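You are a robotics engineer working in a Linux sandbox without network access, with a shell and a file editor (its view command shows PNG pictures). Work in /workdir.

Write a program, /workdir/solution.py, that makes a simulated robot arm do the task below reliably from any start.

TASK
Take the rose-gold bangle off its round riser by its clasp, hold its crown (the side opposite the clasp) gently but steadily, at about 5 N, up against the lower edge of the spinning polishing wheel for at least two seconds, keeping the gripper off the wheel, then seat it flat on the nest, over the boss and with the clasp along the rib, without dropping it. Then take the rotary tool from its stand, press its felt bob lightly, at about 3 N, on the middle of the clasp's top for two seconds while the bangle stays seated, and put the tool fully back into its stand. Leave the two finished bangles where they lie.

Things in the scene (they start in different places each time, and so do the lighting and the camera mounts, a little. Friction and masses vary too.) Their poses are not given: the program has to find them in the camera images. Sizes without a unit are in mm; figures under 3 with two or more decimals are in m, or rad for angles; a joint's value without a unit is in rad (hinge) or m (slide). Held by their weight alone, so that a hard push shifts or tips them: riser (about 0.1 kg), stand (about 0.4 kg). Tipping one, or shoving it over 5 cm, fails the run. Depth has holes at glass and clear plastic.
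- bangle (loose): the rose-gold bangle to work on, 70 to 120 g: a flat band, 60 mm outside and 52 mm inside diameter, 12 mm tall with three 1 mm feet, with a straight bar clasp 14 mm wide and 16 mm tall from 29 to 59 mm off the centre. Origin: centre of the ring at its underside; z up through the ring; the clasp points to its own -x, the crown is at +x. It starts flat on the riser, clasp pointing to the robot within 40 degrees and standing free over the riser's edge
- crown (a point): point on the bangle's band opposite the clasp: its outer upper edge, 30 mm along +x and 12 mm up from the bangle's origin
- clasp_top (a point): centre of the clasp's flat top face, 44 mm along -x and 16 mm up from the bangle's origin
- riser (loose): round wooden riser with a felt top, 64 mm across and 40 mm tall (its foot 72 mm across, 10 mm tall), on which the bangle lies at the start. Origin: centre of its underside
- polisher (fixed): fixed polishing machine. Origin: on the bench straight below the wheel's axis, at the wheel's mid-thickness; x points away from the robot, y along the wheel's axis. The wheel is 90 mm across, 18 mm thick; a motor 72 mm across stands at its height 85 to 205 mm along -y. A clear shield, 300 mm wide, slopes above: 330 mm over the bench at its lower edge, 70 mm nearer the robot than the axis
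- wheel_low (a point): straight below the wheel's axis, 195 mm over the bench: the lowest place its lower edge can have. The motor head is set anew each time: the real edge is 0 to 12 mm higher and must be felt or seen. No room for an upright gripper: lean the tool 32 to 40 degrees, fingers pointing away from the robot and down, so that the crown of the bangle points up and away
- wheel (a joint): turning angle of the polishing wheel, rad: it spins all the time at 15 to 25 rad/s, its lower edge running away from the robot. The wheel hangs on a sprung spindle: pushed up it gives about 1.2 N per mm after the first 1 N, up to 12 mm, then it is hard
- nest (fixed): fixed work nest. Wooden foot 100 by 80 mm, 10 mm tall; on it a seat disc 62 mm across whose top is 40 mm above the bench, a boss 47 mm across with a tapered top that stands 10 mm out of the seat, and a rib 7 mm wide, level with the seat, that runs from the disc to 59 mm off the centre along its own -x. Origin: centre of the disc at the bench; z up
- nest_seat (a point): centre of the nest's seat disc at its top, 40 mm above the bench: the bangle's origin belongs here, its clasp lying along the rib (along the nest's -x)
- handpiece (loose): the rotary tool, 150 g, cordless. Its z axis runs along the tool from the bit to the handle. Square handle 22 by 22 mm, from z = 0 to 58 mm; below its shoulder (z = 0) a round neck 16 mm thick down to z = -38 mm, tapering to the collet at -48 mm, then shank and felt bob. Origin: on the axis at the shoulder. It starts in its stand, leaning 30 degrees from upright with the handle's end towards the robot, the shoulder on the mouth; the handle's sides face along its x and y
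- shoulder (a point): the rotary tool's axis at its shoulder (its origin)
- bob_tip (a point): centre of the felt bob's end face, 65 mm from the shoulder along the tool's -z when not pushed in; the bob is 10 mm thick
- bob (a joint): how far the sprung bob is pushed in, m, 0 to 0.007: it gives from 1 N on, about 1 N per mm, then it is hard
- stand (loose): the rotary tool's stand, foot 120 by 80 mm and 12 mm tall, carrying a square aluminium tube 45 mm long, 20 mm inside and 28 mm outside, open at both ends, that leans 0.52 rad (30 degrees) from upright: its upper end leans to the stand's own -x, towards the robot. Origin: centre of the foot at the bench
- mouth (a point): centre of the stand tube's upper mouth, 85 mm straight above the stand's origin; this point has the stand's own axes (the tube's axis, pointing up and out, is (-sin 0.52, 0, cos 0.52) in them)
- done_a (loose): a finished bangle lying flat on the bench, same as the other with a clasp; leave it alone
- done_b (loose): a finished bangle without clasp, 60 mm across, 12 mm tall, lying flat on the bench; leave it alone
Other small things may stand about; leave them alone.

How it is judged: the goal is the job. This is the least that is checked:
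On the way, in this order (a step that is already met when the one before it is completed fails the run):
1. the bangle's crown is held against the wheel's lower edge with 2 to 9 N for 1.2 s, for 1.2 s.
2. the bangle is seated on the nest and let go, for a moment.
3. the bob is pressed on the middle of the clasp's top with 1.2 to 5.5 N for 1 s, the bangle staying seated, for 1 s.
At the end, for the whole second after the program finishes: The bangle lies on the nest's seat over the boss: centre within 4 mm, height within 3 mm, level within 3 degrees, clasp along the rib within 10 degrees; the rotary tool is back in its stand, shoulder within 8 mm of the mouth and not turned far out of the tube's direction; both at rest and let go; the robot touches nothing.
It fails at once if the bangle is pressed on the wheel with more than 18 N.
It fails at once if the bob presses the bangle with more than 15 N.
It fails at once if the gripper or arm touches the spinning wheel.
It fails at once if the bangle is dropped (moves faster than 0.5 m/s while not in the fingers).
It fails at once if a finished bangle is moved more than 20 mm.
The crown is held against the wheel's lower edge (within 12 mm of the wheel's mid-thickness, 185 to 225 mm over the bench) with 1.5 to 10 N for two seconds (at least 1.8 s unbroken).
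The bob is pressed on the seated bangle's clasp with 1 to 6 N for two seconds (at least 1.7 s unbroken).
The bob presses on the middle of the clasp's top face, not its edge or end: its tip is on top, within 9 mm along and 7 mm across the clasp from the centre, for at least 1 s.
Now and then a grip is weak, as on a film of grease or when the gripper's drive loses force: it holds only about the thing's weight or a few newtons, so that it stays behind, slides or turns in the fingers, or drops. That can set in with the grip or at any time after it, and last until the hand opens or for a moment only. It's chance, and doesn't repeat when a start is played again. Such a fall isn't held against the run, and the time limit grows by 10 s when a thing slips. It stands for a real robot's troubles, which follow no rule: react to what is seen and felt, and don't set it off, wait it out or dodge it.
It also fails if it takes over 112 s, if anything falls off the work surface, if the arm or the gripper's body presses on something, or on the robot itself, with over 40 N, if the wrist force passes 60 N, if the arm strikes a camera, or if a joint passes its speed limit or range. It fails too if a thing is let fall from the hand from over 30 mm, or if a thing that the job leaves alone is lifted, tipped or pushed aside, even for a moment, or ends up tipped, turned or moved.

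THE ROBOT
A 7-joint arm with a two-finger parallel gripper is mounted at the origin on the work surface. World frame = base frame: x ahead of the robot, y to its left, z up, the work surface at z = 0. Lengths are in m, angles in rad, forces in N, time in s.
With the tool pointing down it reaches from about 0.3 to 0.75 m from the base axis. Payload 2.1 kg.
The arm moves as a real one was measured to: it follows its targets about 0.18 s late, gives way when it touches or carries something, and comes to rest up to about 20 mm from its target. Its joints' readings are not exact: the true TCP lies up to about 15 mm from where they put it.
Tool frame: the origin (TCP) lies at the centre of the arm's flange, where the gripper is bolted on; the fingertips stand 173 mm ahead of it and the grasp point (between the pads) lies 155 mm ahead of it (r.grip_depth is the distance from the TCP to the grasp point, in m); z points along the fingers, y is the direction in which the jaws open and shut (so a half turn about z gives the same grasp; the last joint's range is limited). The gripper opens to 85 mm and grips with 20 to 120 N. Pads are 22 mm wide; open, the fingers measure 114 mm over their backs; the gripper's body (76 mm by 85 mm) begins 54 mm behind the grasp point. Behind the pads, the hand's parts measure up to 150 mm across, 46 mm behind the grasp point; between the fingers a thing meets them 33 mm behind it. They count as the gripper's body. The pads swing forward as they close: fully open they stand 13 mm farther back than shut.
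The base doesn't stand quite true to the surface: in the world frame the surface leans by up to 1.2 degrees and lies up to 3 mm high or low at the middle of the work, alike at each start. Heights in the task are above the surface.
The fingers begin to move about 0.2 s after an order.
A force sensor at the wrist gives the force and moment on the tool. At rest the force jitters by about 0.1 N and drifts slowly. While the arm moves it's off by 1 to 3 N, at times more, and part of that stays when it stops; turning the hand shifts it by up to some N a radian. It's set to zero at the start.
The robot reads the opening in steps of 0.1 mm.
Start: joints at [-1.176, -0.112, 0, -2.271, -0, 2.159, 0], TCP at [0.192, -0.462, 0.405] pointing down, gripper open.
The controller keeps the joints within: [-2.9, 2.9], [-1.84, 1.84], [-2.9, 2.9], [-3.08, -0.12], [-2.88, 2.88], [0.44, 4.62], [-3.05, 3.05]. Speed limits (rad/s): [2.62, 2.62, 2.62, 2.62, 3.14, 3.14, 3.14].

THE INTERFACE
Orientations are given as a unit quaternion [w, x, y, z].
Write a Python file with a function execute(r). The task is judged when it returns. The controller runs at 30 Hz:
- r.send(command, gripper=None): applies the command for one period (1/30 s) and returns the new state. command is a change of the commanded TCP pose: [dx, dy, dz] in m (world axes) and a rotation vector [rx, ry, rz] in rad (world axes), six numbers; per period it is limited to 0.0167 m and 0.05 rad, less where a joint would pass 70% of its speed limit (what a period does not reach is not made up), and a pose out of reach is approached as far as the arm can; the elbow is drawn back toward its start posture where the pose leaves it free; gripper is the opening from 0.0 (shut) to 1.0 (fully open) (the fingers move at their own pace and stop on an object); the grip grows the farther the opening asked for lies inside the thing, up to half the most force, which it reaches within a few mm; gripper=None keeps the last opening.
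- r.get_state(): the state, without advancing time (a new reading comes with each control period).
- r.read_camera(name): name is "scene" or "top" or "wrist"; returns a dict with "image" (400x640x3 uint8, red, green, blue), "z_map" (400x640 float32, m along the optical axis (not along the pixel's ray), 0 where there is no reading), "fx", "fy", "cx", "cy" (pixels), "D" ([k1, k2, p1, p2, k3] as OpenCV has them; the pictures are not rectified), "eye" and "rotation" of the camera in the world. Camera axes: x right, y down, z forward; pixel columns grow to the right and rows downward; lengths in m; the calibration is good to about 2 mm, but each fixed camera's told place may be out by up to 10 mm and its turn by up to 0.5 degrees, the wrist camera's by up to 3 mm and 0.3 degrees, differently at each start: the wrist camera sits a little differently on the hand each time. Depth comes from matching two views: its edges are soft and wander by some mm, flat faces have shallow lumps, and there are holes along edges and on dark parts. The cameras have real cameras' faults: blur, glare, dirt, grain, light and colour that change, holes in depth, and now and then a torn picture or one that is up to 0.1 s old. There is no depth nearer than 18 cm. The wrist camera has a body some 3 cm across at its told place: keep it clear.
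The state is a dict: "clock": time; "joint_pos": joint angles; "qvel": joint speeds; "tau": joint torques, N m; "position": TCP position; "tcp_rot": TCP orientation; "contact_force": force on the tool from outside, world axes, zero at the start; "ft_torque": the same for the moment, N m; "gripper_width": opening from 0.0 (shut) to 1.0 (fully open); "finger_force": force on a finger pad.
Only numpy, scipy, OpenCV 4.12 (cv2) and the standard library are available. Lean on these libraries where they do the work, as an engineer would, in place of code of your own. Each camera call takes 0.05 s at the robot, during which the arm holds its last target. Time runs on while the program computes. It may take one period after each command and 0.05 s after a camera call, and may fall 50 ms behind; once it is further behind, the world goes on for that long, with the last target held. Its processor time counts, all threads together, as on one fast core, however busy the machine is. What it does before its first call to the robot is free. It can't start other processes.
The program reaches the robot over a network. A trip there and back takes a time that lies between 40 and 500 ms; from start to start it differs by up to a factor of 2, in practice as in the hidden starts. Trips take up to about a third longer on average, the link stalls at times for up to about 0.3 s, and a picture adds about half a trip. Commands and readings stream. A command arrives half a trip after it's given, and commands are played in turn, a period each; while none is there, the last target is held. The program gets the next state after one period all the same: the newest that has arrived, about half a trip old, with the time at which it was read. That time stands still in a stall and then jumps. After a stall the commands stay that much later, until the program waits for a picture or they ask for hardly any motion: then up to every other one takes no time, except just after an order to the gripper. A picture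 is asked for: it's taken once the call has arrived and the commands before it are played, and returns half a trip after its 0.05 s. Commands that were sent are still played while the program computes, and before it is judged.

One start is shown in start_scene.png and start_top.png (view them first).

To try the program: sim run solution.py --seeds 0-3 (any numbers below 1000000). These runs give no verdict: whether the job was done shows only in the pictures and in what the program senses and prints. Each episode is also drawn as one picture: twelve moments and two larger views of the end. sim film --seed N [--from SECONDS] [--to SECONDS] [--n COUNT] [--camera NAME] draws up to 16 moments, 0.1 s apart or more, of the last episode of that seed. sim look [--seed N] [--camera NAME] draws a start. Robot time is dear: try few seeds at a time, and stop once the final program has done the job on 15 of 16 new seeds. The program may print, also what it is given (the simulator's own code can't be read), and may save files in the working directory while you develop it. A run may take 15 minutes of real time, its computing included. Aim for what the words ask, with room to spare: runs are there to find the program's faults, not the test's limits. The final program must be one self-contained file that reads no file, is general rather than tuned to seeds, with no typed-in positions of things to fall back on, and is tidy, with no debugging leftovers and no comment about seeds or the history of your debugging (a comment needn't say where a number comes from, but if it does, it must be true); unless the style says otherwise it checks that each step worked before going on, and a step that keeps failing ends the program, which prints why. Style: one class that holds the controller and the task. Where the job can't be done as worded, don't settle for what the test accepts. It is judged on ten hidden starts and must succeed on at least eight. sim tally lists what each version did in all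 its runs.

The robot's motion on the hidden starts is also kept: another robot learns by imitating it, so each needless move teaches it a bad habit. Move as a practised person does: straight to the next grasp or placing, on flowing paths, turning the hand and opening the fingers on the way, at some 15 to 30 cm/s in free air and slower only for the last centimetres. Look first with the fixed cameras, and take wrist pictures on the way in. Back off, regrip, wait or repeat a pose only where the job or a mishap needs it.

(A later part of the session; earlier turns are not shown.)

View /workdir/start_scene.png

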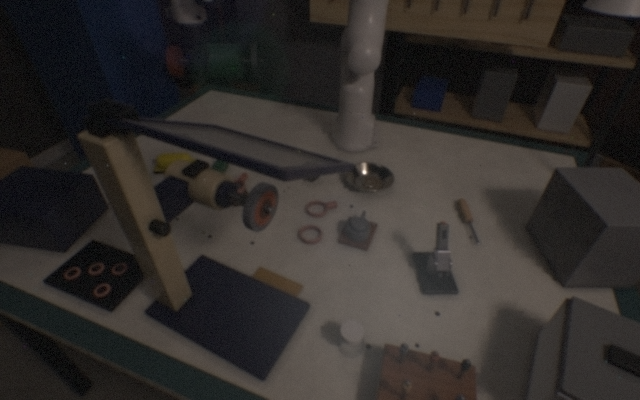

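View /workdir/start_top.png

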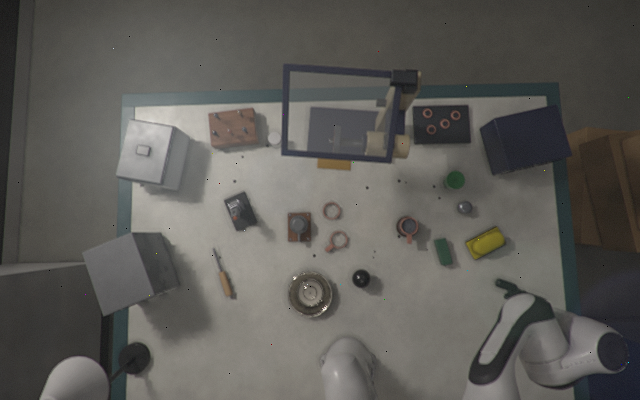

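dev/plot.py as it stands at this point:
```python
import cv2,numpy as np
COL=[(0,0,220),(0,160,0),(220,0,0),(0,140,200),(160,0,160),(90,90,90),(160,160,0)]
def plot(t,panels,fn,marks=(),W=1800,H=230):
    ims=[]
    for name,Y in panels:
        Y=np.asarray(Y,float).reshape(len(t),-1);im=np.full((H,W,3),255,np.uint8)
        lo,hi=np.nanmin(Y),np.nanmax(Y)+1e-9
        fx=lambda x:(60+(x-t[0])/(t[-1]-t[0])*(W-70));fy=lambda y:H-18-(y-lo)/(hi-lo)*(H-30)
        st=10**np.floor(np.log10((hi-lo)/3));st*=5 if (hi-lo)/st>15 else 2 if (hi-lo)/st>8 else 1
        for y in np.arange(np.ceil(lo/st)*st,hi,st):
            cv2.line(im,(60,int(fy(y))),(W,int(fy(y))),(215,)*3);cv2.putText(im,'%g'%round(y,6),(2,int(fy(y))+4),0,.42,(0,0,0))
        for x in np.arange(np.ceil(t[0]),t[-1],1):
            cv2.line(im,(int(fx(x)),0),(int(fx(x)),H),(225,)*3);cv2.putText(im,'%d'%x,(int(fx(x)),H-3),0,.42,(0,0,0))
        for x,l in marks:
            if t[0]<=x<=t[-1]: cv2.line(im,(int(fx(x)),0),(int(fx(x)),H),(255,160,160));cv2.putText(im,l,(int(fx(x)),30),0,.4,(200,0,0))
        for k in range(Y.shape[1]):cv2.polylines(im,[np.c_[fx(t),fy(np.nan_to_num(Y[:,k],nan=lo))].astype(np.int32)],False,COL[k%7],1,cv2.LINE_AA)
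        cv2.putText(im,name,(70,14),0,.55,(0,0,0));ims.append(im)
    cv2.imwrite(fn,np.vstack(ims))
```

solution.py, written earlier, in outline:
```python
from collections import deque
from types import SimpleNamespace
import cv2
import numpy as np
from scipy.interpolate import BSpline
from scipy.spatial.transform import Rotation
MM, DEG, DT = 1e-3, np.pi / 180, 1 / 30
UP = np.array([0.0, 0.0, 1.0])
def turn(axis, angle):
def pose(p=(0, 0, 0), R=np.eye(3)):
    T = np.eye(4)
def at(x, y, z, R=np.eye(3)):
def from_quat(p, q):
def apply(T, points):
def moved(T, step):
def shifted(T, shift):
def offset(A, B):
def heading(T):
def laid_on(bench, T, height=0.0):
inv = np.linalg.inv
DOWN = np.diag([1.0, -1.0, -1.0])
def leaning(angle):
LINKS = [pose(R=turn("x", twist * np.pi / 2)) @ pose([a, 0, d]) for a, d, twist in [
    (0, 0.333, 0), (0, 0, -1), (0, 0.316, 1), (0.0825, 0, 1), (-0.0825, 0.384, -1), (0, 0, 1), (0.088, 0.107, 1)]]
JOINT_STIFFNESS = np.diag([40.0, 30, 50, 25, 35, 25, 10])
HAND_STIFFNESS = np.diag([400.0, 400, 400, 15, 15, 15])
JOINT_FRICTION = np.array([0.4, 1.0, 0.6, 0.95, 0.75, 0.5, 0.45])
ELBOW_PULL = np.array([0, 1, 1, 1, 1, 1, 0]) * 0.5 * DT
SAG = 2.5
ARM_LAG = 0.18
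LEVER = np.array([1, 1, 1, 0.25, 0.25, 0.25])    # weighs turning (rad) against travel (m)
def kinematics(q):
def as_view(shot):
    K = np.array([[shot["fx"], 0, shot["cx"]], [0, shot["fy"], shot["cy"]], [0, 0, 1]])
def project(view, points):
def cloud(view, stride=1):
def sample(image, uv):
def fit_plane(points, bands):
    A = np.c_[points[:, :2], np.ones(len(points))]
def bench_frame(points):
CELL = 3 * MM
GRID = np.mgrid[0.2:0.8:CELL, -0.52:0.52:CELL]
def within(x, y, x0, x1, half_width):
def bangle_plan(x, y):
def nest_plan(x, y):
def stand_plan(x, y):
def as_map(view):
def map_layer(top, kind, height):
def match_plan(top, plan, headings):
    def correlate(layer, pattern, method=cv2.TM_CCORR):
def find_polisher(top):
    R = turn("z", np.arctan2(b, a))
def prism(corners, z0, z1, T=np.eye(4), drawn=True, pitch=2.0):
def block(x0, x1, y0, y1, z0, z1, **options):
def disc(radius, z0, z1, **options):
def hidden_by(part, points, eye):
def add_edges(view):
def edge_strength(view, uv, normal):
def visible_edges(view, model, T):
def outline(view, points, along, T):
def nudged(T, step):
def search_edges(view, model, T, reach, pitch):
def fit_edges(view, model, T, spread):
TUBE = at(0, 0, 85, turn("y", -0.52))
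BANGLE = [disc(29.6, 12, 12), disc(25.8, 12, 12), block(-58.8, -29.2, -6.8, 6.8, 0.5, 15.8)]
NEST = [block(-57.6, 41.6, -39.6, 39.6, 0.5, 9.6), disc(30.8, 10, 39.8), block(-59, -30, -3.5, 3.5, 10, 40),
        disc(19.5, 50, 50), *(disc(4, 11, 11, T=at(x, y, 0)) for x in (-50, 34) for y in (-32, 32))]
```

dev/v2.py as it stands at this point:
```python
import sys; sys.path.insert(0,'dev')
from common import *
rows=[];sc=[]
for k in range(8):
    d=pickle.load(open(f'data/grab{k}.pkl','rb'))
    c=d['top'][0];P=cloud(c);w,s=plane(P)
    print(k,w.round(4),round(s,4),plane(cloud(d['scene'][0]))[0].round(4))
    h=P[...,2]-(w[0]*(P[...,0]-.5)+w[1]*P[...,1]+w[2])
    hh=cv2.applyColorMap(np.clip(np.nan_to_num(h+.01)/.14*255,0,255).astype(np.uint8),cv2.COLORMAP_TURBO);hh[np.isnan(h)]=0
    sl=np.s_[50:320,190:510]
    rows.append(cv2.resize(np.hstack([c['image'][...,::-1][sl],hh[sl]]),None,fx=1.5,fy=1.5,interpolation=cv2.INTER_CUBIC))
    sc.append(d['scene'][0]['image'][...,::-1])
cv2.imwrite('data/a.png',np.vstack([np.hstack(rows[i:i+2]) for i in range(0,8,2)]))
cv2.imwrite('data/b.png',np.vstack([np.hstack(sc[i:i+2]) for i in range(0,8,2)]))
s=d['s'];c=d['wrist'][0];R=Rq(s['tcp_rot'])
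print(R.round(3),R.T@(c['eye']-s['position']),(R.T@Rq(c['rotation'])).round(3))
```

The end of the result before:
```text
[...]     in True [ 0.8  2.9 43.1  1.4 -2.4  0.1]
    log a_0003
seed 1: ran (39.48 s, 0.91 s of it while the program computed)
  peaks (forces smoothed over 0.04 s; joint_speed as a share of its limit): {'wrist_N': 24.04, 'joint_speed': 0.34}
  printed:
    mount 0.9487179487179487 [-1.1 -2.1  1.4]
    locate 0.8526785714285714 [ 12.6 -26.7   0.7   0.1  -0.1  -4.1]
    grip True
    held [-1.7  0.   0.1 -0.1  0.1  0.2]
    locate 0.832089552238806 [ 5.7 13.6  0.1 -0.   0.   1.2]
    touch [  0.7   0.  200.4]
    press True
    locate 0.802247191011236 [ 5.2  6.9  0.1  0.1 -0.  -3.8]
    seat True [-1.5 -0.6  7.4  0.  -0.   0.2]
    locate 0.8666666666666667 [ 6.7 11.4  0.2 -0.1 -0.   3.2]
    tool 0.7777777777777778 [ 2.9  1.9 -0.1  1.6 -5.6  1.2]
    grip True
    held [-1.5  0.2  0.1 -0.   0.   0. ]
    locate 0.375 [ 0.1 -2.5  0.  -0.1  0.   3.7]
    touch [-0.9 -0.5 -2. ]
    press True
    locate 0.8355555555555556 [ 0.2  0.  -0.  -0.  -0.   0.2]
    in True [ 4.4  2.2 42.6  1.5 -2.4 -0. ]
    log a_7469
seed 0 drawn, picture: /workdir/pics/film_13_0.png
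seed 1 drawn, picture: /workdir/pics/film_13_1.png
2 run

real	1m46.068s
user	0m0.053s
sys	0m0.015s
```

```bash
cd /workdir; cat > dev/show.py <<'E'
import sys,pickle,glob; sys.path[:0]=['dev','.']
from solution import *;from plot import plot
d=pickle.load(open(glob.glob(f'data/run_*{sys.argv[1]}*.pkl')[0],'rb'));L=d['log']
t0,t1=(float(sys.argv[2]),float(sys.argv[3])) if len(sys.argv)>3 else (0,999)
t=np.array([s['clock'] for s in L]);G=pose([0,0,.1547])
M=[from_quat(s['position'],s['tcp_rot'])@G for s in L];C=[s['target'] for s in L]
e=[]
for i in range(len(L)):
    P=C[max(0,i-22):max(1,i-6)];k=np.argmin([np.linalg.norm(p[:3,3]-M[i][:3,3]) for p in P]);e.append(offset(M[i],P[k]))
e=np.array(e);m=(t>=t0)&(t<=t1)
mk=[(t[i],L[i]['where'][-1]) for i in range(1,len(L)) if L[i]['where']!=L[i-1]['where']]
A=lambda k:np.array([s[k] for s in L])
P=np.array(M)[:,:3,3];v=np.r_[0,np.linalg.norm(np.diff(P,axis=0),axis=1)/np.maximum(np.diff(t),1/60)]
plot(t[m],[(n,y[m]) for n,y in[('speed',v.clip(0,.4)),('err mm',np.clip(e[:,:3]*1e3,-8,8)),('rot err',np.clip(e[:,3:]/DEG,-2,2)),('trim',A('trim')*LEVER*1e3),('F',A('contact_force')),('T',A('ft_torque')),('w,ff',np.c_[A('gripper_width')*85,A('finger_force')]),('q',A('joint_pos'))]],'data/a.png',mk,H=210)
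ims=[]
for s in d['shots']:
    if s['name']!='wrist':continue
    im=s['shot']['image'][...,::-1].copy();im=(255*(im/np.percentile(im,99.5)).clip(0,1)**.7).astype(np.uint8);cv2.putText(im,'%.1f '%s['state']['clock']+s['where'][0],(5,20),0,.6,(0,0,255),2);ims.append(im)
ims=ims[1:];ims+=[ims[0]*0]*(-len(ims)%3)
cv2.imwrite('data/b.png',np.vstack([np.hstack(ims[i:i+3]) for i in range(0,len(ims),3)]))
E
python3 dev/show.py a_7469
```

View /workdir/data/a.png

View /workdir/data/b.png

View /workdir/pics/film_13_1.png

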